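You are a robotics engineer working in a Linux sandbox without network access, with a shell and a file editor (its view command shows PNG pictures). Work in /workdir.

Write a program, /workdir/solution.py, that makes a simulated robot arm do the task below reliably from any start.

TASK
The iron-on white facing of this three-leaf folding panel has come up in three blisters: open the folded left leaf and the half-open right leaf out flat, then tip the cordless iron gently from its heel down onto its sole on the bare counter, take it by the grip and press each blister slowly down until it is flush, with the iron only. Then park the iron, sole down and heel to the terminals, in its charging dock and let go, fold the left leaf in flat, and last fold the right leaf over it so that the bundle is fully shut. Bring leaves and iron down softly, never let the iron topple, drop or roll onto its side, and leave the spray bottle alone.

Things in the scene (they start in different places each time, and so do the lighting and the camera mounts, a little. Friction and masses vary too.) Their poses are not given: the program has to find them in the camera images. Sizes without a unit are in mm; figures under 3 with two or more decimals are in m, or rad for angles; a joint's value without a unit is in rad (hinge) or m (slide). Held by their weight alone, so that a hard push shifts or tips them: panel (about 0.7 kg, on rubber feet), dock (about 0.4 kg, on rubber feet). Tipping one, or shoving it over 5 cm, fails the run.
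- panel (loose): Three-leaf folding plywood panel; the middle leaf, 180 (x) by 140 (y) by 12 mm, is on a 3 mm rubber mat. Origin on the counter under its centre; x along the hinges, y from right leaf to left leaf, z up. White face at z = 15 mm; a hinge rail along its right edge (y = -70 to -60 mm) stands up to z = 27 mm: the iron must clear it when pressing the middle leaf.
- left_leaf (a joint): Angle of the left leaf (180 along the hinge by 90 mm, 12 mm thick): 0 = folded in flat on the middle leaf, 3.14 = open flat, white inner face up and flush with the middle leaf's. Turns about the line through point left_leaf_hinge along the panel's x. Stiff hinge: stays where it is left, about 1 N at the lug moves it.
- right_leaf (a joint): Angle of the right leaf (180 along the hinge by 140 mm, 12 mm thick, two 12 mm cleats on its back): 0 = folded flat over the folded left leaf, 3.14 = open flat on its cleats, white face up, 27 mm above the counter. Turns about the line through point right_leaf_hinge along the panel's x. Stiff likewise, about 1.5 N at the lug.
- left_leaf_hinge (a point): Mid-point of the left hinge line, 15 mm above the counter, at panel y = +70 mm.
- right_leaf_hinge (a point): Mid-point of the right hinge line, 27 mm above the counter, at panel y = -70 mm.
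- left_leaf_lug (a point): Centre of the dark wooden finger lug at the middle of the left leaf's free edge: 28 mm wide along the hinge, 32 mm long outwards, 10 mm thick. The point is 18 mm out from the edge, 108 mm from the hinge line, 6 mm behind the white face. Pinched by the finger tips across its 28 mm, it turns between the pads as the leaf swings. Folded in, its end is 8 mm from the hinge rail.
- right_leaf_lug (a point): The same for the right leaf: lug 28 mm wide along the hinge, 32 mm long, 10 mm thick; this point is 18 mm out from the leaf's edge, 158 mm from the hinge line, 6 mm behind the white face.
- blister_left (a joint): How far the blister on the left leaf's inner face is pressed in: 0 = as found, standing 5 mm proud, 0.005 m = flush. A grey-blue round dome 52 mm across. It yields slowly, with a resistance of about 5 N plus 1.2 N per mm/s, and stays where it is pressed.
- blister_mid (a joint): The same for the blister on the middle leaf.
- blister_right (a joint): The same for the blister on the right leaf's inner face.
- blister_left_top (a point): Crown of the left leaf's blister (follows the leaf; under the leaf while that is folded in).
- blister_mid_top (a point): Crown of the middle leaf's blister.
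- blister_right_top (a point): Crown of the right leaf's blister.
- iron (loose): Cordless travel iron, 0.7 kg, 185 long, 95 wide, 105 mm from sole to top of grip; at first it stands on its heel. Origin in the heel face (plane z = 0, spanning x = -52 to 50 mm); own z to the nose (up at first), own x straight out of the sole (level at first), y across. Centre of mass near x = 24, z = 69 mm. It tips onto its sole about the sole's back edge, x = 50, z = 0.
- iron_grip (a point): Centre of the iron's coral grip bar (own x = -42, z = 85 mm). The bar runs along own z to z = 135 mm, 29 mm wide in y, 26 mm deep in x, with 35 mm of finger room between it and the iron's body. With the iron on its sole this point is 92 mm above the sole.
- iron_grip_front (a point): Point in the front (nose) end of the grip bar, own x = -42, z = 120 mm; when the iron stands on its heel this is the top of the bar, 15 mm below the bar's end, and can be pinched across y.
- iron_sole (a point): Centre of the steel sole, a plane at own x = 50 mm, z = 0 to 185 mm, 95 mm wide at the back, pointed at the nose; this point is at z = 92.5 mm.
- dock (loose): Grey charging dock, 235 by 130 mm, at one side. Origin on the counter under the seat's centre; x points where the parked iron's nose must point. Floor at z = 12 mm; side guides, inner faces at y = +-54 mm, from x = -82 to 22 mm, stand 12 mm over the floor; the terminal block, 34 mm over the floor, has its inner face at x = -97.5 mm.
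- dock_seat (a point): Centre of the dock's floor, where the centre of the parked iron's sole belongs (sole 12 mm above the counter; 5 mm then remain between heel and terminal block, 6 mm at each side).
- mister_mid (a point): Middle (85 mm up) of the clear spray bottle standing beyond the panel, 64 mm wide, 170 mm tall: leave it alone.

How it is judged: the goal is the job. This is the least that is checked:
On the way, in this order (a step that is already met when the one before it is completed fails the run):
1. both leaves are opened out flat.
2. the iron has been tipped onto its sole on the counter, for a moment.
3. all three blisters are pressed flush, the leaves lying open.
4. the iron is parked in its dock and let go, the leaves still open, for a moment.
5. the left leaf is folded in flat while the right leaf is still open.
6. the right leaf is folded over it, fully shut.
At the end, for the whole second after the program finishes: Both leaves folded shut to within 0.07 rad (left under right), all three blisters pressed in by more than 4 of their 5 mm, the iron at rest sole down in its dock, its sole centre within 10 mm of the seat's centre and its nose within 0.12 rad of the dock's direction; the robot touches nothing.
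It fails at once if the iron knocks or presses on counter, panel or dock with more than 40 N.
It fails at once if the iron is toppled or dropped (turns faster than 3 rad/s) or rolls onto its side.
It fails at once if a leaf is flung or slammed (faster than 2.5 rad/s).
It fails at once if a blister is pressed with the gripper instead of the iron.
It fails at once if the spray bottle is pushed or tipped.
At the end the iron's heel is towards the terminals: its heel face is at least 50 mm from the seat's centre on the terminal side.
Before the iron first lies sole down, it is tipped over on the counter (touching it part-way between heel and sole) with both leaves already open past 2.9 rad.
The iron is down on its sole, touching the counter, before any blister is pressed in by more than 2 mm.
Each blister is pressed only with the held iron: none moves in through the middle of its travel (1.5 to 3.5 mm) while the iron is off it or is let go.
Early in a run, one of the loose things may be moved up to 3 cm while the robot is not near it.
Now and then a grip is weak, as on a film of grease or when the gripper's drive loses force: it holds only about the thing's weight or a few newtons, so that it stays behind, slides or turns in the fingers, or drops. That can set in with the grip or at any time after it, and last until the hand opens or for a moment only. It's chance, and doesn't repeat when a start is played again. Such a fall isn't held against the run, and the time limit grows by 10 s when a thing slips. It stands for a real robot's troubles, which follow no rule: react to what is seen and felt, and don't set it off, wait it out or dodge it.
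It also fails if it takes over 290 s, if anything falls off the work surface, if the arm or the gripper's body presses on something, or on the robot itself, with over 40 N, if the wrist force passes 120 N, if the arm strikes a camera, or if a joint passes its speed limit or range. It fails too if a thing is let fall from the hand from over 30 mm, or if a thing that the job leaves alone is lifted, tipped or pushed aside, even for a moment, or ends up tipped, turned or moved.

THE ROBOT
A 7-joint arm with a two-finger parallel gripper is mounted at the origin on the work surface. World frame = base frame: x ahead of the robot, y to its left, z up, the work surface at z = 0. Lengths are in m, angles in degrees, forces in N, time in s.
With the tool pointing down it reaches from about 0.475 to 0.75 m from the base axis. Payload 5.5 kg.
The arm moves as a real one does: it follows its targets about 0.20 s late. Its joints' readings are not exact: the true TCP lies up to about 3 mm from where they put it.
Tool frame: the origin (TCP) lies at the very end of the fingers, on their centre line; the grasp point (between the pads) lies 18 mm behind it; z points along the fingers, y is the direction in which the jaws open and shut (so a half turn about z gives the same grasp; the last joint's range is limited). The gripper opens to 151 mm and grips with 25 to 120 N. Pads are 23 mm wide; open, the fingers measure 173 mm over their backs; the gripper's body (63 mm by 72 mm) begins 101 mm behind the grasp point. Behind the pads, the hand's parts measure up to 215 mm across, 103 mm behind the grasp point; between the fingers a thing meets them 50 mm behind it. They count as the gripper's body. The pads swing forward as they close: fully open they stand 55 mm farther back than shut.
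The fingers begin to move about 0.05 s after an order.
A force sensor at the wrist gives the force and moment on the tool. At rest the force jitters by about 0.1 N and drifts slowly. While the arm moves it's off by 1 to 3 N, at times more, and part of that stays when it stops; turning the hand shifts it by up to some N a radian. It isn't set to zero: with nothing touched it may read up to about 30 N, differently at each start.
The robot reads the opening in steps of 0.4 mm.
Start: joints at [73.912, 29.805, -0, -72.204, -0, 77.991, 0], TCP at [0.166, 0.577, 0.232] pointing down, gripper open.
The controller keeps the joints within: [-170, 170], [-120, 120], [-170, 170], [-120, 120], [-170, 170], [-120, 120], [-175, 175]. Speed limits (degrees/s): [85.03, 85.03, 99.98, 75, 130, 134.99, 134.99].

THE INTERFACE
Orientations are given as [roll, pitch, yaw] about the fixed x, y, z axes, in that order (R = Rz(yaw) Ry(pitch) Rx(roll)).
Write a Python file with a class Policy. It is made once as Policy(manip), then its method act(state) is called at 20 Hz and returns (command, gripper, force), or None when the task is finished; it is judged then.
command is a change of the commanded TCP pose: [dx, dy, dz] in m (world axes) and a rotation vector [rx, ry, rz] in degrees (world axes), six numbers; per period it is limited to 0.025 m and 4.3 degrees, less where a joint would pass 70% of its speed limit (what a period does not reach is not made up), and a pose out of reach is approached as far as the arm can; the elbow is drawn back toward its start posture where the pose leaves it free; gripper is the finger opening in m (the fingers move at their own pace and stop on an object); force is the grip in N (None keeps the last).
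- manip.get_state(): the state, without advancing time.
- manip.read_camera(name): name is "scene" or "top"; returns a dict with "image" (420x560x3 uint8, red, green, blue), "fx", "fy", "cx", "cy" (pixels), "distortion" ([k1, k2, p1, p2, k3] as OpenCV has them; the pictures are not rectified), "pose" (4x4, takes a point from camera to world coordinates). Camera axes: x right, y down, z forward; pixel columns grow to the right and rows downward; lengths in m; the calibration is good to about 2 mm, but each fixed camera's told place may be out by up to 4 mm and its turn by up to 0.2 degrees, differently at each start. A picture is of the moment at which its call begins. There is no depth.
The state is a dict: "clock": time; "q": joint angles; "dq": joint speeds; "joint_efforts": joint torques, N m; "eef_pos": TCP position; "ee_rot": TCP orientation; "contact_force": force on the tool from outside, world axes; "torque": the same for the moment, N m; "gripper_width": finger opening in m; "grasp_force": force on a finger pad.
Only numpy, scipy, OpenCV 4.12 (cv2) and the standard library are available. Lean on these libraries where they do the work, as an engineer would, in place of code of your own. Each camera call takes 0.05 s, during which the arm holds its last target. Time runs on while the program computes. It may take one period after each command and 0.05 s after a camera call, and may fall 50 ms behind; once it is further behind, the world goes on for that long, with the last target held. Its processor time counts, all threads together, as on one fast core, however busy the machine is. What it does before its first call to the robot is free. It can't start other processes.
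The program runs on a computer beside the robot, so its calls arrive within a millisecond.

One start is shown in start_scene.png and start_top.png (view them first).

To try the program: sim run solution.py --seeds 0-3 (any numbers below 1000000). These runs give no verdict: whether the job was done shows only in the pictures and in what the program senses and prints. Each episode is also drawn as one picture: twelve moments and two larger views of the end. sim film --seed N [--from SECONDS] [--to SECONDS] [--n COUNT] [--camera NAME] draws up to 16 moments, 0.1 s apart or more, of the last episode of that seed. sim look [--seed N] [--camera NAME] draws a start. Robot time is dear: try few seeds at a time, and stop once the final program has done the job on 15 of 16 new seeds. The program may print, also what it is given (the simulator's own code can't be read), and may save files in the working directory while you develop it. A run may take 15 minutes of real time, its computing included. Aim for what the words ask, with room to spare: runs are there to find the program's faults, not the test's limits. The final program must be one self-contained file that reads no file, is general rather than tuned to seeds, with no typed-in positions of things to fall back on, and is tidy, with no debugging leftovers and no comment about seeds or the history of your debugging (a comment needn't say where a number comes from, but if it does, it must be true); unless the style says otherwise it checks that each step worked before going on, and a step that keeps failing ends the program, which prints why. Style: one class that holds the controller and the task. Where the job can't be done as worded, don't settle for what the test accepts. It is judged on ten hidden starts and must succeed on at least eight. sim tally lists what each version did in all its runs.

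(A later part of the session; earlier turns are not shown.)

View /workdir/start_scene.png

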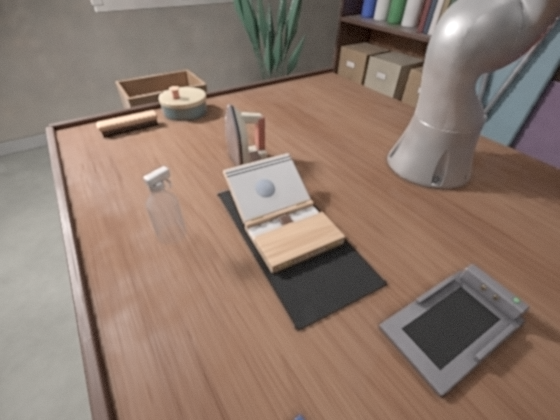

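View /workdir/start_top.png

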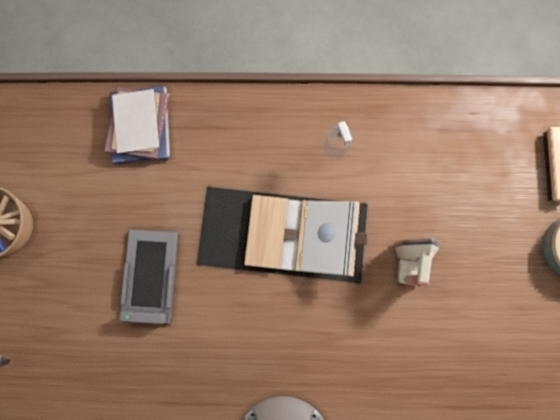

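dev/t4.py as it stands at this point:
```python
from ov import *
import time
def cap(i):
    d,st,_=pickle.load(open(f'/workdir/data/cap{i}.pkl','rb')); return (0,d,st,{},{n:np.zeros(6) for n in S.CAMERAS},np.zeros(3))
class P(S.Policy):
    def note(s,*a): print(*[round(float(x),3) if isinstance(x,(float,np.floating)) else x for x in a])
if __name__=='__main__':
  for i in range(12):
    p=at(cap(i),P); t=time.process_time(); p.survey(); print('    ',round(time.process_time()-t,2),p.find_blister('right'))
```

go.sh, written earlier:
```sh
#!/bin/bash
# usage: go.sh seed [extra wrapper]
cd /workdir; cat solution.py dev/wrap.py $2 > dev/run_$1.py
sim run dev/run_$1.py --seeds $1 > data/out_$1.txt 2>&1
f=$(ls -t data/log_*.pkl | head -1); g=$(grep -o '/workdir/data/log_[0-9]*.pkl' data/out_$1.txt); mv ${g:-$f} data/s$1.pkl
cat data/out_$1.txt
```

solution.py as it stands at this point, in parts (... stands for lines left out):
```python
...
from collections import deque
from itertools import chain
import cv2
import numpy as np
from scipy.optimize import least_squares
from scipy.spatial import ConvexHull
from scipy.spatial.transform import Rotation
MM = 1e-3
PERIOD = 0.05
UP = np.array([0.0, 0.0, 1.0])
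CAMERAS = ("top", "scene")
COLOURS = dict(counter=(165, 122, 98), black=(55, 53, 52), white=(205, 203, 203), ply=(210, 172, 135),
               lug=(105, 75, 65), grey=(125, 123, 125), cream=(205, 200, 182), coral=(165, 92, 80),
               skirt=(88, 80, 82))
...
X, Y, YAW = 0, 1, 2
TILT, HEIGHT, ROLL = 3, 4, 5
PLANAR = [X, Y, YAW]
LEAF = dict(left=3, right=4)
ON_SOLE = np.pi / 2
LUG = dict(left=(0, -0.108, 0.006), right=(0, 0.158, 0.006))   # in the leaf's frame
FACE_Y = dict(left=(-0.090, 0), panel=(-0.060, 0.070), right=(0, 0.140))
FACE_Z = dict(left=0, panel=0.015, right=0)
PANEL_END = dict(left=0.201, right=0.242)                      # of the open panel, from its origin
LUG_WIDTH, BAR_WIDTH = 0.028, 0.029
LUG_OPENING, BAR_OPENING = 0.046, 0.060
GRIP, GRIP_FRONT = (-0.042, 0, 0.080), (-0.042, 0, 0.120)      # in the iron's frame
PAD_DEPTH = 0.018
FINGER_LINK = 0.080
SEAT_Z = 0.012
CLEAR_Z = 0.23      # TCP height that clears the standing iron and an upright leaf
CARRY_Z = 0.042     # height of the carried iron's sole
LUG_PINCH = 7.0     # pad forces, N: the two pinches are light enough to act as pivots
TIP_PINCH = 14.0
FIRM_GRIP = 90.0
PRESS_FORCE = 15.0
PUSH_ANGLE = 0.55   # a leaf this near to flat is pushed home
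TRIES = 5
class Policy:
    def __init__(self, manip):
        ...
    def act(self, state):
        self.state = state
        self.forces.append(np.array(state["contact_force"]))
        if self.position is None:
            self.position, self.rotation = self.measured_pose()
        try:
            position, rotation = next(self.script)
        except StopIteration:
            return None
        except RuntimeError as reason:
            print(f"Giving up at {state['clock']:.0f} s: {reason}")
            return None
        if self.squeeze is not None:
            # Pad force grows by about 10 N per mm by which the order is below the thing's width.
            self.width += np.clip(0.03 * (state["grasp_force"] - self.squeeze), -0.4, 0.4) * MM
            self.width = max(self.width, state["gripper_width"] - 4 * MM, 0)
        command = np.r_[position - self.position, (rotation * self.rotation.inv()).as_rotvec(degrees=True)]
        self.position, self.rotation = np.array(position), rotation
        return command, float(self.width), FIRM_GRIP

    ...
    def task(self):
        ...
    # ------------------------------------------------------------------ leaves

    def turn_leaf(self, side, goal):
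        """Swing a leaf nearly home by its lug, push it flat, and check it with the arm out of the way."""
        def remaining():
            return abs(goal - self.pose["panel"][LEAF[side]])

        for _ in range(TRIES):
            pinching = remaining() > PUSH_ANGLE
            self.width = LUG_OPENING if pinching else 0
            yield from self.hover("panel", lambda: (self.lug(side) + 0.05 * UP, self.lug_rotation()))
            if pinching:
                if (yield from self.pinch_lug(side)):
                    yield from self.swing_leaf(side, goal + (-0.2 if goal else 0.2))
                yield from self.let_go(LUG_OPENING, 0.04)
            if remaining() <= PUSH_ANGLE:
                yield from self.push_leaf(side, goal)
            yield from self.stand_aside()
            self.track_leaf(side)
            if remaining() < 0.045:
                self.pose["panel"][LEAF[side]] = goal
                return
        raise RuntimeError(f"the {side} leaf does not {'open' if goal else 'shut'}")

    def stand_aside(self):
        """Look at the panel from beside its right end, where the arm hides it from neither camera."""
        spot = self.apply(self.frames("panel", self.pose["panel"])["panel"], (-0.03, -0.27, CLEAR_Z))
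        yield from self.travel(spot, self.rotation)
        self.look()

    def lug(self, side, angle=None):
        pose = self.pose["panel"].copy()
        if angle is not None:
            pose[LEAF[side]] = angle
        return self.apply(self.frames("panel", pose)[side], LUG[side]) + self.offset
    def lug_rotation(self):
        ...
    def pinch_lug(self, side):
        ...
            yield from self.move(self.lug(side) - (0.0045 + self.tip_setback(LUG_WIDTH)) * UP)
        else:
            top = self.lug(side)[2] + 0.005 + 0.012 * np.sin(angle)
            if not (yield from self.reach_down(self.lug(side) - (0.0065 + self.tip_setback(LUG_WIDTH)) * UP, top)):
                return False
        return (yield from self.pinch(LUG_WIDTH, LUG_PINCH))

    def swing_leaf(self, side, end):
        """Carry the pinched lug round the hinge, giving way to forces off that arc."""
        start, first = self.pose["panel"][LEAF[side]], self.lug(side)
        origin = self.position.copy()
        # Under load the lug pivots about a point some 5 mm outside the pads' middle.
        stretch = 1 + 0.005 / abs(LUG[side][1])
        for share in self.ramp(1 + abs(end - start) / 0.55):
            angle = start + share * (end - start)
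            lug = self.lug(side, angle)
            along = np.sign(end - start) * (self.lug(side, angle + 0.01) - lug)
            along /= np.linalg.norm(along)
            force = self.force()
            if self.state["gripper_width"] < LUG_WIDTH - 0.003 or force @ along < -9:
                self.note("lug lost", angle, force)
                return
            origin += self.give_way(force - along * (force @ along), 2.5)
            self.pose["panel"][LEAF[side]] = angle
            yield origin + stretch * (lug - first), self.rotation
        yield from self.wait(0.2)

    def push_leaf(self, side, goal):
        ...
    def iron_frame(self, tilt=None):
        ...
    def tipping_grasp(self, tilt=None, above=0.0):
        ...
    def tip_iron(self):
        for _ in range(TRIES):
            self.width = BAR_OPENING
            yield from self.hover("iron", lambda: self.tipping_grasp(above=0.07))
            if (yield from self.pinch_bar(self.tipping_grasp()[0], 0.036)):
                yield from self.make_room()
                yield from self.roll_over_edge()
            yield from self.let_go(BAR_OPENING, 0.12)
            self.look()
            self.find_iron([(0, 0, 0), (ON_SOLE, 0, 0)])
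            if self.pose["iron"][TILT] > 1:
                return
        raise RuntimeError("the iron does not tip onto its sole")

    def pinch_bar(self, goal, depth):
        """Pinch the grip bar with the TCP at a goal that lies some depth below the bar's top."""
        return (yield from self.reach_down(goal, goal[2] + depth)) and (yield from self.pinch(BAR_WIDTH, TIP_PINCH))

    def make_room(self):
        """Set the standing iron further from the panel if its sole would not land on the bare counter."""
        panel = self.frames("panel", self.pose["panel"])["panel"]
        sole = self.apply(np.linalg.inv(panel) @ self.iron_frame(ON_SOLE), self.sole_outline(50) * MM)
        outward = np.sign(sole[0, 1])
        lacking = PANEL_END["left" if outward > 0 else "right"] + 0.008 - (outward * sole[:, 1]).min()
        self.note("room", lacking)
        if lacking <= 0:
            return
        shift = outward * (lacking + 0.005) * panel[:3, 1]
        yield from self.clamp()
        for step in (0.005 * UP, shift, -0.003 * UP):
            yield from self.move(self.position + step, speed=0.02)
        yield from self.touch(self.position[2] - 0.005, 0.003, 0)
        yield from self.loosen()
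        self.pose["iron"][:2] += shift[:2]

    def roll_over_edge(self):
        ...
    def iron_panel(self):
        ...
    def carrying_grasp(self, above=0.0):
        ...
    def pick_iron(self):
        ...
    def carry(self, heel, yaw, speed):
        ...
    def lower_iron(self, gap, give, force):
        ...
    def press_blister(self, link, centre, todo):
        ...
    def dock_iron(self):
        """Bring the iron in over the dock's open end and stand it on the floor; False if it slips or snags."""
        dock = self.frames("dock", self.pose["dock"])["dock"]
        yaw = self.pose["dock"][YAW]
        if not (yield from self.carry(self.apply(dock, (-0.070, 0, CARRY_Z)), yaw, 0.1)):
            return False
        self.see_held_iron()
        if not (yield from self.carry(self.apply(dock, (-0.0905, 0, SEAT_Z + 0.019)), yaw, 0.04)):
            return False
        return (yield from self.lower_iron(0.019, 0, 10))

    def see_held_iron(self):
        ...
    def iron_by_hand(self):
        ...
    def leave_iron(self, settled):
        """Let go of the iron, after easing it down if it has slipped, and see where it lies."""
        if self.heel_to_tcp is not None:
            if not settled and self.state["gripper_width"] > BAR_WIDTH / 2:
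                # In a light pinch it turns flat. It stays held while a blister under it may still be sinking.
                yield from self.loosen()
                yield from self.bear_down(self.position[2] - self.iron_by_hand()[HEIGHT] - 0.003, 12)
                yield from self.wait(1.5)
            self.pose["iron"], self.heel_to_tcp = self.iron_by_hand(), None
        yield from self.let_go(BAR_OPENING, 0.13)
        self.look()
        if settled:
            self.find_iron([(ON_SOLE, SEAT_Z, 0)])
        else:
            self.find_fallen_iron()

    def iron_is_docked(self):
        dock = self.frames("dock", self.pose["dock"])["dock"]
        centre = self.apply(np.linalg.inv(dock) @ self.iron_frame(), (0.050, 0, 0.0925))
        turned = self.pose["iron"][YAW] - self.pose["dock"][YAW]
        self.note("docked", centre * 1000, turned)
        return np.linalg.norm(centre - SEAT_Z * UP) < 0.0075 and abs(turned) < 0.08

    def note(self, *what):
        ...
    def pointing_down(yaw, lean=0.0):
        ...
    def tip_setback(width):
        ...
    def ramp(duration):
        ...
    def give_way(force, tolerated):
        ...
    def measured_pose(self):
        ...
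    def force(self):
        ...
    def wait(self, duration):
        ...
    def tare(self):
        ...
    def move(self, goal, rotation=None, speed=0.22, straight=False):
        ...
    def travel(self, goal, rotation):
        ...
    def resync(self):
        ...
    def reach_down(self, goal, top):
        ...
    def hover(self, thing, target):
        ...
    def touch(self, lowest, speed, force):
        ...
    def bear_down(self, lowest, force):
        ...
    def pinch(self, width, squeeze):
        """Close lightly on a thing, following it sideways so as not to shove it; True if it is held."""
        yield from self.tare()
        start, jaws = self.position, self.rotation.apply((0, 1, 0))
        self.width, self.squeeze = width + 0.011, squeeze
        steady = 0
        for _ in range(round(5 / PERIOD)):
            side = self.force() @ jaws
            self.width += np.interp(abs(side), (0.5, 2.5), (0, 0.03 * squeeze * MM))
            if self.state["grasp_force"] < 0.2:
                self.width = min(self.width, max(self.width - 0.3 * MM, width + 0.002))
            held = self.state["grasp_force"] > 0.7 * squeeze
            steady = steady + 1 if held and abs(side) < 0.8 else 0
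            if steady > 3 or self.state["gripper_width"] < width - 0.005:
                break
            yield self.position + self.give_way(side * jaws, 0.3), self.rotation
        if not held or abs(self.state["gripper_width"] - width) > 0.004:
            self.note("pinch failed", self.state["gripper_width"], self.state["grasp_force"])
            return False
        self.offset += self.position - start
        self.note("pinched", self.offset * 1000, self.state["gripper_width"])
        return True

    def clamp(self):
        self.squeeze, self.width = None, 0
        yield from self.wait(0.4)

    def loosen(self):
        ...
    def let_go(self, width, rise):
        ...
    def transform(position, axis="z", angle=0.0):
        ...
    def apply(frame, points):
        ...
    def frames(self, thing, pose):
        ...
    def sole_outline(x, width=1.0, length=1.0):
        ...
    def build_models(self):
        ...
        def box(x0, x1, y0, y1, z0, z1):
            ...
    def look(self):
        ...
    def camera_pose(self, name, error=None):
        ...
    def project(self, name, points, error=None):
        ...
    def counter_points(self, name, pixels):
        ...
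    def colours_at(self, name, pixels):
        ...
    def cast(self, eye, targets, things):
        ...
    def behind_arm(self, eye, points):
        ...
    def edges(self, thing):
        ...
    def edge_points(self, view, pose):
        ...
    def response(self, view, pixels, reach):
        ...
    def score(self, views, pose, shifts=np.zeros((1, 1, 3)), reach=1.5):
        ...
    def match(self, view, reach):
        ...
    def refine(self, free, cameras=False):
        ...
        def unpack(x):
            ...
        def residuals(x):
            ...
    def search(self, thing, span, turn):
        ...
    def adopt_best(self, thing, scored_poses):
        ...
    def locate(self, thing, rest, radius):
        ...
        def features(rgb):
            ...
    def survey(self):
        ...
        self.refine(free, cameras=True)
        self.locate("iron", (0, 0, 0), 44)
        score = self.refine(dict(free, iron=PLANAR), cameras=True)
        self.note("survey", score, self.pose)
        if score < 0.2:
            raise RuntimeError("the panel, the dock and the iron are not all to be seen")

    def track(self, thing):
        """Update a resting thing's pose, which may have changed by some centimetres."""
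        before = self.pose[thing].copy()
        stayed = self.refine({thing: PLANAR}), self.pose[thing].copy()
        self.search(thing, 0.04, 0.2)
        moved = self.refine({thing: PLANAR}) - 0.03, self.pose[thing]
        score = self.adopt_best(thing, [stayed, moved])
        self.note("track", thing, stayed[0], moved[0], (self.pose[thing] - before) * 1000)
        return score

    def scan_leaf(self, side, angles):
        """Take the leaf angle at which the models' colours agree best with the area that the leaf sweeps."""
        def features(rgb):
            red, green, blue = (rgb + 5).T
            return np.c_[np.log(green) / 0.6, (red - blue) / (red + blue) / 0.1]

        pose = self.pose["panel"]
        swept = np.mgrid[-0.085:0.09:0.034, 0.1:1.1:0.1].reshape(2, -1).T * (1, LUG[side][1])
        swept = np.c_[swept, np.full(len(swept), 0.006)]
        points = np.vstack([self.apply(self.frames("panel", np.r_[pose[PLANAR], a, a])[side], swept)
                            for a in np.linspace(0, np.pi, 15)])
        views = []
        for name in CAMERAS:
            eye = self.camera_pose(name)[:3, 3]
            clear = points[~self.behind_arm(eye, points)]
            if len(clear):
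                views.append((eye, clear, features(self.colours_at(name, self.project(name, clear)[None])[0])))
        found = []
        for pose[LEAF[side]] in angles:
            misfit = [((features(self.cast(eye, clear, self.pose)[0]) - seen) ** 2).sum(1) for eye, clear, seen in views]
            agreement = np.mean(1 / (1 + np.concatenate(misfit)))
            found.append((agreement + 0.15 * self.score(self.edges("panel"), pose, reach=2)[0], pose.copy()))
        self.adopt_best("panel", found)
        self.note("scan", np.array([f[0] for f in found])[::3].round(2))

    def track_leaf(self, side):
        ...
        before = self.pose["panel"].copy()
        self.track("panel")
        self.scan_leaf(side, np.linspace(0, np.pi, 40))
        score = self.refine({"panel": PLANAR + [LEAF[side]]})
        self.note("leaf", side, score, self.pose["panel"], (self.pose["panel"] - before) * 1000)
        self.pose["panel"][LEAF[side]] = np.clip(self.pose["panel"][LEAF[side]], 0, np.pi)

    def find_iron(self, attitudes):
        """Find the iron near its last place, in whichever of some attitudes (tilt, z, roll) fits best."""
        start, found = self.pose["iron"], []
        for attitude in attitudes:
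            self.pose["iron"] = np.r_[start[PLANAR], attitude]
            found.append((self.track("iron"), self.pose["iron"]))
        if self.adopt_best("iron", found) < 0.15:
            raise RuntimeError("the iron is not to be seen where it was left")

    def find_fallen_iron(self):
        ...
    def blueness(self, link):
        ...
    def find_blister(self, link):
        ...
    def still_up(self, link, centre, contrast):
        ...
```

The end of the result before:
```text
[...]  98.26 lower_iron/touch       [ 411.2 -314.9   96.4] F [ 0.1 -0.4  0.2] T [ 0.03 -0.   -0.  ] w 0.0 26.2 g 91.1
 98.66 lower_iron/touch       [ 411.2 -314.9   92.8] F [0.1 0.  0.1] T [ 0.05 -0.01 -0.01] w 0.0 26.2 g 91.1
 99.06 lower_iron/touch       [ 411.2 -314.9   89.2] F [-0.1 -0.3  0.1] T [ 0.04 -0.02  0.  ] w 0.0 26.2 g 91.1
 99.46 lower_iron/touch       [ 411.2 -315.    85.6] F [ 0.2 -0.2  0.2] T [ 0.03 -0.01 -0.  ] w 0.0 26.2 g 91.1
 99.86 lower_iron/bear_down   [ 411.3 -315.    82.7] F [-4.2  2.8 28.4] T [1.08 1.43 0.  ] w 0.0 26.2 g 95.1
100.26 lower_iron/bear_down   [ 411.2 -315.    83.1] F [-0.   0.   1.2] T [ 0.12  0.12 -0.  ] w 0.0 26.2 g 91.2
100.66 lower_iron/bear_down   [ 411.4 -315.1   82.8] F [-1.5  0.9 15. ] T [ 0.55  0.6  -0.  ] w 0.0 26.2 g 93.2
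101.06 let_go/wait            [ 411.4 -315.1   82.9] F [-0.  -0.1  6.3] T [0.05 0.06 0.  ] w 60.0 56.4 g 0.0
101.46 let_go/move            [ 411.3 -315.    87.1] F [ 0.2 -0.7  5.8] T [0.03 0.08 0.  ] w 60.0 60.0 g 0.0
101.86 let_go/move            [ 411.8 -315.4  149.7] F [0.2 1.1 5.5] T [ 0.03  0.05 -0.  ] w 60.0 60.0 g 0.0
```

```bash
cd /workdir; python3 - <<'E'
s=open('solution.py').read()
def between(a,b,new):
    global s
    i=s.index(a); j=s.index(b,i); s=s[:i]+new+s[j:]
def rep(a,b):
    global s
    assert s.count(a)==1,(a,s.count(a)); s=s.replace(a,b)
rep('max(self.width, state["gripper_width"] - 4 * MM, 0)','max(self.width, state["gripper_width"] - 1.5 * MM, 0)')
between("        for _ in range(TRIES):\n            pinching","    def lug(",'''        for _ in range(TRIES):
            nearly_home = remaining() < PUSH_ANGLE
            self.width = 0 if nearly_home else LUG_OPENING
            yield from self.hover("panel", lambda: (self.lug(side) + 0.05 * UP, self.lug_rotation()))
            if not nearly_home:
                nearly_home = ((yield from self.pinch_lug(side))
                               and (yield from self.swing_leaf(side, goal + (-0.2 if goal else 0.2))))
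                yield from self.let_go(LUG_OPENING, 0.04)
            felt_flat = nearly_home and (yield from self.push_leaf(side, goal))
            yield from self.stand_aside()
            self.track_leaf(side, anywhere=not felt_flat)
            if felt_flat and remaining() < 0.15:
                self.pose["panel"][LEAF[side]] = goal
                return
        raise RuntimeError(f"the {side} leaf does not {'open' if goal else 'shut'}")

    def stand_aside(self, end=-1):
        """Look from beside one end of the panel (-1 right, 1 left), where the arm hides little else."""
        spot = self.apply(self.frames("panel", self.pose["panel"])["panel"], (-0.03, 0.27 * end, CLEAR_Z))
        yield from self.travel(spot, self.rotation)
        self.look()

''')
rep("giving way to forces off that arc.\"\"\"","giving way to forces off that arc; False if it is lost.\"\"\"")
rep('''            if self.state["gripper_width"] < LUG_WIDTH - 0.003 or force @ along < -9:
                self.note("lug lost", angle, force)
                return
''','''            if self.state["grasp_force"] < 0.3 or force @ along < -9:
                self.note("lug lost", angle, force)
                return False
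''')
rep('''            yield origin + stretch * (lug - first), self.rotation
        yield from self.wait(0.2)
''','''            yield origin + stretch * (lug - first), self.rotation
        yield from self.wait(0.2)
        return True
''')
rep("self.position[2] - 0.005, 0.003, 0)","self.position[2] - 0.006, 0.003, -2)")
rep("self.touch(level + give + 0.002, 0.009, 4)","self.touch(level + give + 0.003, 0.006, 3.5)")
rep("PRESS_FORCE)) < 0.003","PRESS_FORCE)) < 0.004")
rep('''        self.squeeze, self.width = None, 0
        yield from self.wait(0.4)
''','''        self.squeeze, self.width = None, 0
        yield self.position + 0.6 * MM * UP, self.rotation   # the pads swing forward as they are squeezed
        yield from self.wait(0.4)
''')
rep("        self.width, self.squeeze = width + 0.011, squeeze\n","        self.squeeze = squeeze\n")
rep("round(5 / PERIOD)","round(7 / PERIOD)")
rep('''        if score > 0.3:
            self.heel_to_tcp -= self.rotation.inv().apply(change[[X, Y, HEIGHT]])
''','''        if score > 0.3:
            # Over the first few millimetres the arm is as much to be believed as the cameras.
            shift = change[[X, Y, HEIGHT]]
            self.heel_to_tcp -= self.rotation.inv().apply(shift - np.clip(shift, -0.004, 0.004) / 2)
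''')
rep('''        dock = self.frames("dock", self.pose["dock"])["dock"]
        yaw = self.pose["dock"][YAW]
        if not''','''        self.look()
        self.pose["iron"] = self.iron_by_hand()
        self.recheck_dock()
        dock = self.frames("dock", self.pose["dock"])["dock"]
        yaw = self.pose["dock"][YAW]
        if not''')
rep('''    def iron_is_docked(self):
''','''    def iron_is_docked(self):
        self.recheck_dock()
''')
rep('''        self.look()
        if settled:
            self.find_iron([(ON_SOLE, SEAT_Z, 0)])
        else:
            self.find_fallen_iron()
''','''        if settled:
            self.look()
            self.find_iron([(ON_SOLE, SEAT_Z, 0)])
        else:
            yield from self.stand_aside(1 if self.pose["iron"][Y] < self.pose["panel"][Y] else -1)
            self.find_fallen_iron()
            self.track("panel")
''')
rep("    def track(self, thing):","    def track(self, thing, span=0.04):")
rep("self.search(thing, 0.04, 0.2)","self.search(thing, span, 0.2)")
rep('''    def scan_leaf(''','''    def recheck_dock(self):
        """Follow the dock if it has moved; else keep the pose taken when nothing hid it."""
        before = self.pose["dock"].copy()
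        self.track("dock")
        if np.all(abs(self.pose["dock"] - before) < (0.002, 0.002, 0.02)):
            self.pose["dock"] = before

    def scan_leaf(''')
between("    def find_iron(","        flat = ",'''    def find_iron(self, attitudes, spans=(0.04, 0.12)):
        """Find the iron near its last place, in whichever of some attitudes (tilt, z, roll) fits best."""
        place = self.pose["iron"][PLANAR]
        for span in spans:
            found = []
            for attitude in attitudes:
                self.pose["iron"] = np.r_[place, attitude]
                found.append((self.track("iron", span), self.pose["iron"]))
            score = self.adopt_best("iron", found)
            if score > 0.3:
                return
        if score < 0.18:
            raise RuntimeError("the iron is not to be seen where it was left")

    def find_fallen_iron(self):
        """Find the iron flat on the counter, the dock or a leaf, or lying across a step."""
        self.find_iron([(ON_SOLE, z, 0) for z in (0, SEAT_Z, 0.015, 0.027)]
                       + [(ON_SOLE, 0.02, roll) for roll in (-0.2, 0.2)], spans=(0.07, 0.12))
''')
open('solution.py','w').write(s)
E
cat > dev/t6.py <<'E'
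from t4 import *
for seed in (3,0,5,6):
    SH=shots(seed); p0=at(SH[1]).pose['iron']
    for sh in SH[1:6]:
        p=at(sh); p.pose['iron']=p0.copy(); q=p.track('iron'); print(seed,round(sh[0],1),round(q,2),(p.pose['iron']-p0)[:3]*1000)
E
cd dev; python3 t6.py; cd ..
cat > dev/inj1.py <<'E'

PANEL_END = dict(left=0.215, right=0.262)
Logged = Policy
class Policy(Logged):
    """Development only: let the fingers go slack at chosen moments, to exercise the recoveries."""
    plan = [('swing_leaf', 3.0, 0.0300, 99), ('carry_over_panel', 1.3, 0.0290, 99)]
    t0 = None; active = None
    def act(s, st):
        r = Logged.act(s, st)
        if r is None: return r
        tag = s.where()
        if s.active:
            if 'let_go' in tag or st['clock'] > s.active[1]: s.active = None
            else: return r[0], (s.active[0] if st['clock'] < s.active[2] else r[1]), r[2]
        if s.plan and s.plan[0][0] in tag:
            s.t0 = s.t0 or st['clock']
            if st['clock'] - s.t0 > s.plan[0][1]:
                _, _, w, d = s.plan.pop(0); s.t0 = None; s.active = (w, st['clock'] + d, st['clock'] + min(d, 1.0)); print('%.1f INJECT' % st['clock'], tag)
        return r
E
dev/go.sh 10 dev/inj1.py
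```

```text
3 4.2 0.67 [ 0.357  0.442 -7.115]
3 5.6 0.69 [-19.758   1.043  -8.42 ]
3 22.3 0.65 [-19.618   0.967  -7.377]
3 23.7 0.65 [-19.584   1.061  -5.962]
3 27.1 0.65 [-19.562   1.054  -5.744]
0 5.3 0.68 [ 9.363 12.727 -7.58 ]
0 26.8 0.61 [  9.417  12.286 -25.857]
0 28.4 0.55 [  9.728  12.47  -22.353]
0 34.6 0.58 [  9.583  12.567 -25.385]
0 37.8 0.63 [  9.474  11.854 -22.981]
5 5.4 0.56 [ 18.907 -13.821 -13.682]
5 27.6 0.54 [ 18.844 -13.825 -11.643]
5 28.9 0.54 [ 18.833 -13.853 -14.681]
5 34.7 0.54 [ 18.861 -13.881 -13.452]
5 38.9 0.54 [ 18.81  -13.849 -12.189]
6 5.3 0.44 [-17.199  -9.258 -13.331]
6 28.2 0.43 [-17.178  -9.391 -17.287]
6 29.6 0.43 [-17.19   -9.367 -17.124]
6 35.1 0.43 [-17.177  -9.332 -16.94 ]
6 39.2 0.43 [-17.071  -9.288 -18.686]
seed 10: ran (190.92 s, 5.27 s of it while the program computed)
  peaks (forces smoothed over 0.04 s; joint_speed as a share of its limit): {'wrist_N': 24.11, 'joint_speed': 0.54}
  printed:
    LOG /workdir/data/log_4963792.pkl
    0.0 scan [0.65 0.73 0.77 0.8  0.82 0.83 0.83 0.85 0.84 0.81 0.79]
    0.0 survey 0.503 {'panel': array([ 0.578,  0.012, -0.074,  0.   ,  2.665]), 'dock': array([ 0.442,  0.321, -0.05 ]), 'iron': array([ 0.487, -0.307,  0.148,  0.   ,  0.   ,  0.   ])}
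    5.7 track panel 0.506 0.477 [ 0.096 -0.494  1.336  0.     0.   ]
    13.9 pinched [-0.697  0.051 -1.743] 0.028
    17.0 INJECT turn_leaf/swing_leaf
    17.1 lug lost 1.525 [ 0.079  0.439 -0.366]
    20.2 track panel 0.605 0.575 [-0.125 -0.671 -1.171  0.     0.   ]
    20.2 scan [0.58 0.56 0.57 0.6  0.64 0.73 0.75 0.68 0.6  0.53 0.48 0.46 0.45 0.45]
    20.2 leaf left 0.65 [ 0.577  0.011 -0.072  1.326  2.665] [  -0.185    0.16    -0.069 -163.459    0.   ]
    22.9 track panel 0.675 0.645 [ 0.137  0.039 -1.029  0.     0.   ]
    29.1 pinched [-0.697  0.051 -1.743] 0.028
    37.7 pushed left -0.15
    41.0 track panel 0.716 0.687 [ 0.068  1.269 -0.254  0.     0.   ]
    41.0 leaf left 0.717 [ 0.578  0.013 -0.074  3.144  2.665] [ 0.061  1.189 -0.208  2.84   0.   ]
    42.2 track panel 0.707 0.677 [0.075 0.328 0.46  0.    0.   ]
    47.2 pushed right -0.101
    48.7 track panel 0.765 0.735 [ 0.034 -0.17   0.463  0.     0.   ]
    48.7 leaf right 0.766 [ 0.578  0.013 -0.073  3.142  3.129] [  0.036  -0.085   0.409   0.    -12.63 ]
    50.9 track iron 0.641 0.611 [ 0.007 -0.295 -3.055  0.     0.     0.   ]
    51.9 resync [ 0.003 -0.051  0.02 ]
    59.0 pinched [-0.671 -0.12  -1.743] 0.029
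    59.0 room 0.01
    71.1 track iron 0.024 0.025 [ -10.807   20.237 -244.948    0.       0.       0.   ]
    71.1 track iron 0.559 0.527 [-11.136  -1.099   0.714   0.      0.      0.   ]
    71.1 track panel 0.767 0.737 [ 0.023 -0.165  0.303  0.     0.   ]
    71.1 track dock 0.29 0.492 [-13.942  10.076   0.406]
    71.1 blisters {'right': (array([0.01 , 0.064, 0.   ]), 0.04231889173388481), 'panel': (array([-0.02 ,  0.003,  0.015]), 0.04194768890738487), 'left': (array([ 0.02 , -0.042,  0.   ]), 0.04394661635160446)}
    72.4 track iron 0.569 0.539 [ 0.322  0.166 -2.513  0.     0.     0.   ]
    79.4 pinched [-0.616 -0.499 -1.743] 0.029
    81.4 weight 8.501
    82.8 INJECT iron_panel/carry_over_panel/carry
    83.5 carry stopped [-0.479  1.271  7.186] 0.029
    90.5 track iron 0.207 0.115 [ 1.85  -6.416  8.168  0.     0.     0.   ]
    90.5 track iron 0.231 0.235 [ 3.131 -6.673 12.158  0.     0.     0.   ]
    90.5 track iron 0.193 0.172 [ 3.091 -3.597 12.904  0.     0.     0.   ]
    90.5 track iron 0.438 0.406 [-0.194 -2.914  4.731  0.     0.     0.   ]
    90.5 track iron 0.115 0.13 [ -4.223 -23.882 -64.088   0.      0.      0.   ]
    90.5 track iron 0.343 0.318 [-0.304  2.809 -1.072  0.     0.     0.   ]
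    90.5 fallen (np.float64(0.4359121625634751), array([ 0.477, -0.161, -0.047,  1.571,  0.027,  0.   ])) (np.float64(0.5121992724348857), array([ 0.478, -0.155, -0.06 ,  1.572,  0.03 ,  0.059]))
    90.5 track panel 0.758 0.728 [0.03  0.224 0.096 0.    0.   ]
    94.3 track iron 0.601 0.572 [ 0.695  0.297 -4.978  0.     0.     0.   ]
    101.2 pinched [-0.601 -0.255 -1.728] 0.029
    102.7 weight 8.504
    108.5 lowered True 1.588 [-2.139 -1.728 16.257]
    118.2 lowered True 1.706 [-2.75  -1.943 16.992]
    128.3 lowered True 1.428 [-1.969 -2.279 15.935]
    129.4 track dock 0.581 0.551 [-0.049  0.068 -0.353]
    132.6 planar 0.443 [ 2.445 -1.272 -1.809  0.     0.     0.   ]
    132.6 held 0.439 [ 1.503 -1.222 -4.254 -0.649 -1.891  0.   ]
    139.8 lowered True 0.816 [-1.558 -2.063 11.559]
    141.2 track iron 0.494 0.463 [ 1.36  -0.783 -2.022  0.     0.     0.   ]
    141.2 track dock 0.388 0.358 [ 0.307 -0.639  4.86 ]
    141.2 docked [ 2.897 -0.902 12.   ] -0.002
    141.2 track panel 0.762 0.732 [-0.036 -0.161 -0.061  0.     0.   ]
    141.2 crown right -0.0 0.042
    141.2 crown panel -0.0 0.042
    141.2 crown left 0.0 0.044
    145.2 track panel 0.732 0.702 [ 0.192 -0.156 -1.094  0.     0.   ]
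    153.6 pinched [-2.178 -0.14  -1.903] 0.028
    164.5 pushed left 0.116
    166.8 track panel 0.615 0.585 [-0.61   0.073  2.313  0.     0.   ]
    166.8 leaf left 0.61 [ 0.577  0.013 -0.071  0.004  3.142] [-0.632  0.079  2.396  3.672  0.   ]
    168.4 track panel 0.583 0.552 [ 0.044 -0.582  1.175  0.     0.   ]
    175.6 pinched [-0.472 -0.262 -1.903] 0.028
    186.6 pushed right 0.161
    189.4 track panel 0.558 0.528 [-0.147  0.096 -2.626  0.     0.   ]
    189.4 leaf right 0.624 [ 0.577  0.012 -0.072  0.    -0.02 ] [ -0.177  -0.187  -2.519   0.    -19.918]
    END 189.3833
seed 10 drawn, picture: /workdir/pics/film_21_10.png
1 run
```

```bash
cd /workdir; sed "s/^PANEL_END.*//; s/plan = \[.*/plan = [('roll_over_edge', 4.0, 0.034, 99), ('pick_iron\/move', 0.0, 0.0295, 99), ('carry_over_panel', 0.75, 0.036, 0.3), ('dock_iron\/carry', 1.7, 0.032, 0.25)]/" dev/inj1.py > dev/inj2.py
sed "s/^PANEL_END.*//; s/plan = \[.*/plan = [('roll_over_edge', 1.3, 0.034, 99), ('press\/lower_iron\/bear_down', 0.5, 0.0288, 99), ('carry_over_panel', 0.8, 0.033, 0.3)]/; s/min(d, 1.0)/min(d, 6.0 if w < 0.029 else 1.0)/" dev/inj1.py > dev/inj3.py
f() { grep -v "track panel\|track dock\| scan\|planar\|crown"; }; dev/go.sh 12 dev/inj2.py | f;  dev/go.sh 13 dev/inj3.py | f
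```

```text
seed 12: ran (214.42 s, 6.97 s of it while the program computed)
  peaks (forces smoothed over 0.04 s; joint_speed as a share of its limit): {'wrist_N': 27.8, 'joint_speed': 0.53}
  printed:
    LOG /workdir/data/log_5937007.pkl
    0.0 survey 0.53 {'panel': array([ 0.527,  0.038, -0.069,  0.   ,  2.698]), 'dock': array([0.435, 0.325, 0.011]), 'iron': array([ 0.504, -0.326, -0.161,  0.   ,  0.   ,  0.   ])}
    13.2 pinched [ 0.226 -0.016 -1.661] 0.028
    24.3 pushed left -0.137
    27.6 leaf left 0.85 [ 0.527  0.038 -0.067  3.151  2.698] [-0.14   1.149  0.128  9.844  0.   ]
    33.7 pushed right 0.033
    35.2 leaf right 0.885 [ 0.527  0.039 -0.065  3.142  3.126] [  0.209  -0.069   2.354   0.    -15.862]
    37.8 track iron 0.06 0.552 [20.167  8.622  2.246  0.     0.     0.   ]
    38.5 track iron 0.551 0.521 [ 0.059 -0.095  1.559  0.     0.     0.   ]
    45.4 pinched [ 0.215 -0.084 -1.661] 0.029
    45.4 room -0.061
    49.5 INJECT tip_iron/roll_over_edge
    53.3 track iron 0.061 0.05 [  5.088   4.309 -58.881   0.      0.      0.   ]
    53.3 track iron 0.456 0.426 [-2.019  1.268 -1.297  0.     0.     0.   ]
    53.3 blisters {'right': (array([0.01 , 0.064, 0.   ]), 0.04478902742266655), 'panel': (array([-0.02 ,  0.003,  0.015]), 0.04508432373404503), 'left': (array([ 0.02 , -0.043,  0.   ]), 0.044226035475730896)}
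    54.7 track iron 0.461 0.431 [ 0.794 -0.012 -4.17   0.     0.     0.   ]
    61.7 pinched [ 0.148 -0.503 -1.661] 0.029
    62.2 INJECT iron_panel/pick_iron/move
    63.7 weight -0.171
    68.7 track iron 0.445 0.417 [-0.588  0.882 -7.336  0.     0.     0.   ]
    68.7 track iron 0.334 0.306 [-2.262  4.376 -5.349  0.     0.     0.   ]
    68.7 track iron 0.275 0.246 [-2.783  5.266 -6.84   0.     0.     0.   ]
    68.7 track iron 0.23 0.13 [ -4.492   8.766 -10.162   0.      0.      0.   ]
    68.7 track iron 0.213 0.192 [ -3.178   5.266 -17.95    0.      0.      0.   ]
    68.7 track iron 0.08 0.1 [-13.96   38.22   93.011   0.      0.      0.   ]
    68.7 fallen (np.float64(0.4451659918364125), array([ 0.522, -0.316, -0.165,  1.571,  0.   ,  0.   ])) (np.float64(0.41538564036350956), array([ 0.523, -0.316, -0.16 ,  1.56 ,  0.002, -0.005]))
    73.4 track iron 0.449 0.419 [ 0.881 -0.485  1.099  0.     0.     0.   ]
    80.2 pinched [ 0.127 -0.631 -1.661] 0.029
    82.2 weight 6.397
    83.0 INJECT iron_panel/carry_over_panel/carry
    83.7 carry stopped [-0.083  0.141  6.284] 0.0
    88.5 track iron 0.443 0.411 [-8.128 -6.665 35.852  0.     0.     0.   ]
    88.5 track iron 0.31 0.299 [-4.526 -4.106 42.809  0.     0.     0.   ]
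    88.5 track iron 0.255 0.252 [-4.979 -3.069 33.199  0.     0.     0.   ]
    88.5 track iron 0.162 0.194 [-11.904   0.265  37.04    0.      0.      0.   ]
    88.5 track iron 0.221 0.213 [-1.67  -0.009 31.971  0.     0.     0.   ]
    88.5 track iron 0.051 0.083 [ -17.455   62.539 -134.652    0.       0.       0.   ]
    88.5 fallen (np.float64(0.4412222833116122), array([ 0.495, -0.277, -0.097,  1.571,  0.   ,  0.   ])) (np.float64(0.4139960475326048), array([ 0.496, -0.277, -0.09 ,  1.562,  0.002, -0.006]))
    93.1 track iron 0.475 0.44 [ 1.937 -0.67   2.128  0.     0.     0.   ]
    94.1 resync [-3.385  8.964  0.141]
    101.1 pinched [ 0.139 -0.505 -1.661] 0.029
    103.1 weight 6.414
    111.1 lowered True 0.691 [-3.494  0.305 18.067]
    121.0 lowered True 0.808 [-4.142 -0.001 19.127]
    131.3 lowered True 0.628 [-2.666  0.512 17.527]
    134.1 INJECT iron_panel/dock_iron/carry
    134.8 carry stopped [-2.688  9.736 32.357] 0.023
    141.6 track iron 0.126 0.156 [ -2.286 -17.088  45.266   0.      0.      0.   ]
    141.6 track iron 0.102 0.174 [   3.637    5.123 -147.262    0.       0.       0.   ]
    141.6 track iron 0.108 0.205 [ -0.646  -0.765 -70.019   0.      0.      0.   ]
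    141.6 track iron 0.155 0.222 [  4.691  -2.409 -40.136   0.      0.      0.   ]
    141.6 track iron 0.209 0.448 [ -0.106  -5.067 -60.543   0.      0.      0.   ]
    141.6 track iron 0.21 0.235 [  3.217   4.626 -76.998   0.      0.      0.   ]
    141.6 fallen (np.float64(0.47662131293967414), array([ 0.375,  0.298, -0.053,  1.571,  0.02 , -0.2  ])) (np.float64(0.4521089245878162), array([ 0.375,  0.298, -0.055,  1.565,  0.02 , -0.188]))
    141.6 docked [ 32.241 -33.229  20.   ] -0.064
    146.2 track iron 0.458 0.428 [ 0.024  0.228 -1.517  0.     0.     0.   ]
    153.5 pinched [ 0.076 -1.688 -1.421] 0.029
    155.1 weight 6.175
    156.1 held 0.434 [ 0.771 -1.699  4.54  -9.486 -1.715  0.   ]
    163.7 lowered True -0.218 [-1.278  1.024 11.861]
    165.1 track iron 0.457 0.426 [ 0.495 -0.948  9.581  0.     0.     0.   ]
    165.1 docked [ 1.98  -0.067 12.   ] 0.01
    177.1 pinched [-1.009 -1.618 -1.871] 0.028
    188.0 pushed left 0.289
    190.3 leaf left 0.724 [ 0.527  0.038 -0.066  0.006  3.142] [-0.289  0.243  0.027  5.869  0.   ]
    199.1 pinched [ 0.657 -1.728 -1.871] 0.028
    210.0 pushed right 0.283
    212.8 leaf right 0.63 [ 0.527  0.038 -0.066  0.    -0.021] [ -0.027  -0.172   0.25    0.    -20.985]
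    END 212.8417
seed 12 drawn, picture: /workdir/pics/film_22_12.png
1 run
seed 13: ran (208.49 s, 4.54 s of it while the program computed)
  peaks (forces smoothed over 0.04 s; joint_speed as a share of its limit): {'wrist_N': 23.14, 'joint_speed': 0.56}
  printed:
    LOG /workdir/data/log_3605553.pkl
    0.0 survey 0.507 {'panel': array([ 0.569,  0.034, -0.049,  0.   ,  2.911]), 'dock': array([0.422, 0.354, 0.094]), 'iron': array([ 0.504, -0.325, -0.203,  0.   ,  0.   ,  0.   ])}
    13.6 pinched [ 1.294 -0.063 -1.701] 0.028
    24.6 pushed left -0.165
    27.9 leaf left 0.853 [ 0.569  0.034 -0.048  3.156  2.911] [ 0.053  0.061  0.52  14.477  0.   ]
    33.4 pushed right -0.132
    34.9 leaf right 0.874 [ 0.569  0.034 -0.048  3.142  3.124] [ -0.051   0.232  -0.524   0.    -17.477]
    37.6 track iron 0.602 0.572 [ 0.055 -0.05   0.946  0.     0.     0.   ]
    44.4 pinched [ 1.331  0.122 -1.701] 0.029
    44.4 room -0.068
    45.7 INJECT tip_iron/roll_over_edge
    48.2 bar lost 0.631 [0.    0.    0.001]
    49.5 track iron 0.033 0.054 [ 13.15    8.939 137.289   0.      0.      0.   ]
    49.5 track iron 0.349 0.418 [-14.979   1.908 -13.083   0.      0.      0.   ]
    49.5 blisters {'right': (array([0.01 , 0.064, 0.   ]), 0.041074950248003006), 'panel': (array([-0.02 ,  0.003,  0.015]), 0.04223702475428581), 'left': (array([ 0.02 , -0.043,  0.   ]), 0.0419805534183979)}
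    51.1 track iron 0.453 0.423 [ 0.05  -0.369  0.77   0.     0.     0.   ]
    52.1 resync [-5.24   1.649 -0.016]
    59.3 pinched [ 1.469  0.754 -1.701] 0.029
    61.3 weight 7.136
    66.1 INJECT iron_panel/press/lower_iron/bear_down
    72.0 lowered True 1.639 [ 2.543 -0.105 12.305]
    81.9 lowered True 1.771 [ 1.62  -0.047 14.283]
    91.8 lowered True 1.766 [ 1.44  -0.145 13.627]
    95.8 held 0.436 [ 1.33   0.076 -2.26   1.602  0.355  0.   ]
    102.8 lowered True 1.846 [ 0.964 -0.208 11.396]
    104.3 track iron 0.466 0.436 [ 0.513  0.168 -3.195  0.     0.     0.   ]
    104.3 docked [ 2.026 -0.177 12.   ] -0.003
    105.5 track iron 0.449 0.419 [-0.03   0.089 -0.954  0.     0.     0.   ]
    112.4 pinched [ 1.464  0.808 -1.701] 0.029
    114.1 weight 7.153
    114.9 INJECT iron_panel/carry_over_panel/carry
    115.6 carry stopped [ 0.756 -0.657 15.039] 0.026
    122.5 track iron 0.261 0.235 [-2.645 -3.992 28.028  0.     0.     0.   ]
    122.5 track iron 0.242 0.213 [-0.887 -4.148 28.161  0.     0.     0.   ]
    122.5 track iron 0.246 0.222 [-1.901 -4.005 17.086  0.     0.     0.   ]
    122.5 track iron 0.27 0.23 [ 1.762 -1.574  5.491  0.     0.     0.   ]
    122.5 track iron 0.533 0.499 [-0.609 -4.477 -8.845  0.     0.     0.   ]
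    122.5 track iron 0.218 0.187 [-0.104  0.662  4.909  0.     0.     0.   ]
    122.5 fallen (np.float64(0.5290743253990092), array([ 0.355,  0.288,  0.067,  1.571,  0.02 , -0.2  ])) (np.float64(0.4850754400793477), array([ 0.357,  0.288,  0.066,  1.572,  0.023, -0.204]))
    126.8 track iron 0.512 0.482 [-0.072  0.118 -1.313  0.     0.     0.   ]
    133.7 pinched [ 1.474  0.659 -1.671] 0.029
    135.3 weight 7.319
    145.0 lowered True -0.604 [ 1.988  1.878 13.13 ]
    150.9 held 0.442 [ 1.034 -0.029 -4.361  6.509  2.887  0.   ]
    158.1 lowered True 0.988 [-1.648 -0.434 13.272]
    159.6 track iron 0.461 0.431 [ 0.703  0.025 -4.522  0.     0.     0.   ]
    159.6 docked [ 2.201 -0.46  12.   ] -0.005
    171.5 pinched [ 0.362  0.712 -1.851] 0.028
    182.4 pushed left 0.141
    184.7 leaf left 0.702 [ 0.569  0.034 -0.047  0.007  3.142] [-0.508  0.149  1.515  7.28   0.   ]
    193.2 pinched [ 1.514  0.658 -1.851] 0.028
    204.1 pushed right 0.174
    206.9 leaf right 0.631 [ 0.569  0.033 -0.048  0.    -0.016] [ -0.148  -0.288  -1.429   0.    -15.779]
    END 206.9417
seed 13 drawn, picture: /workdir/pics/film_23_13.png
1 run
```

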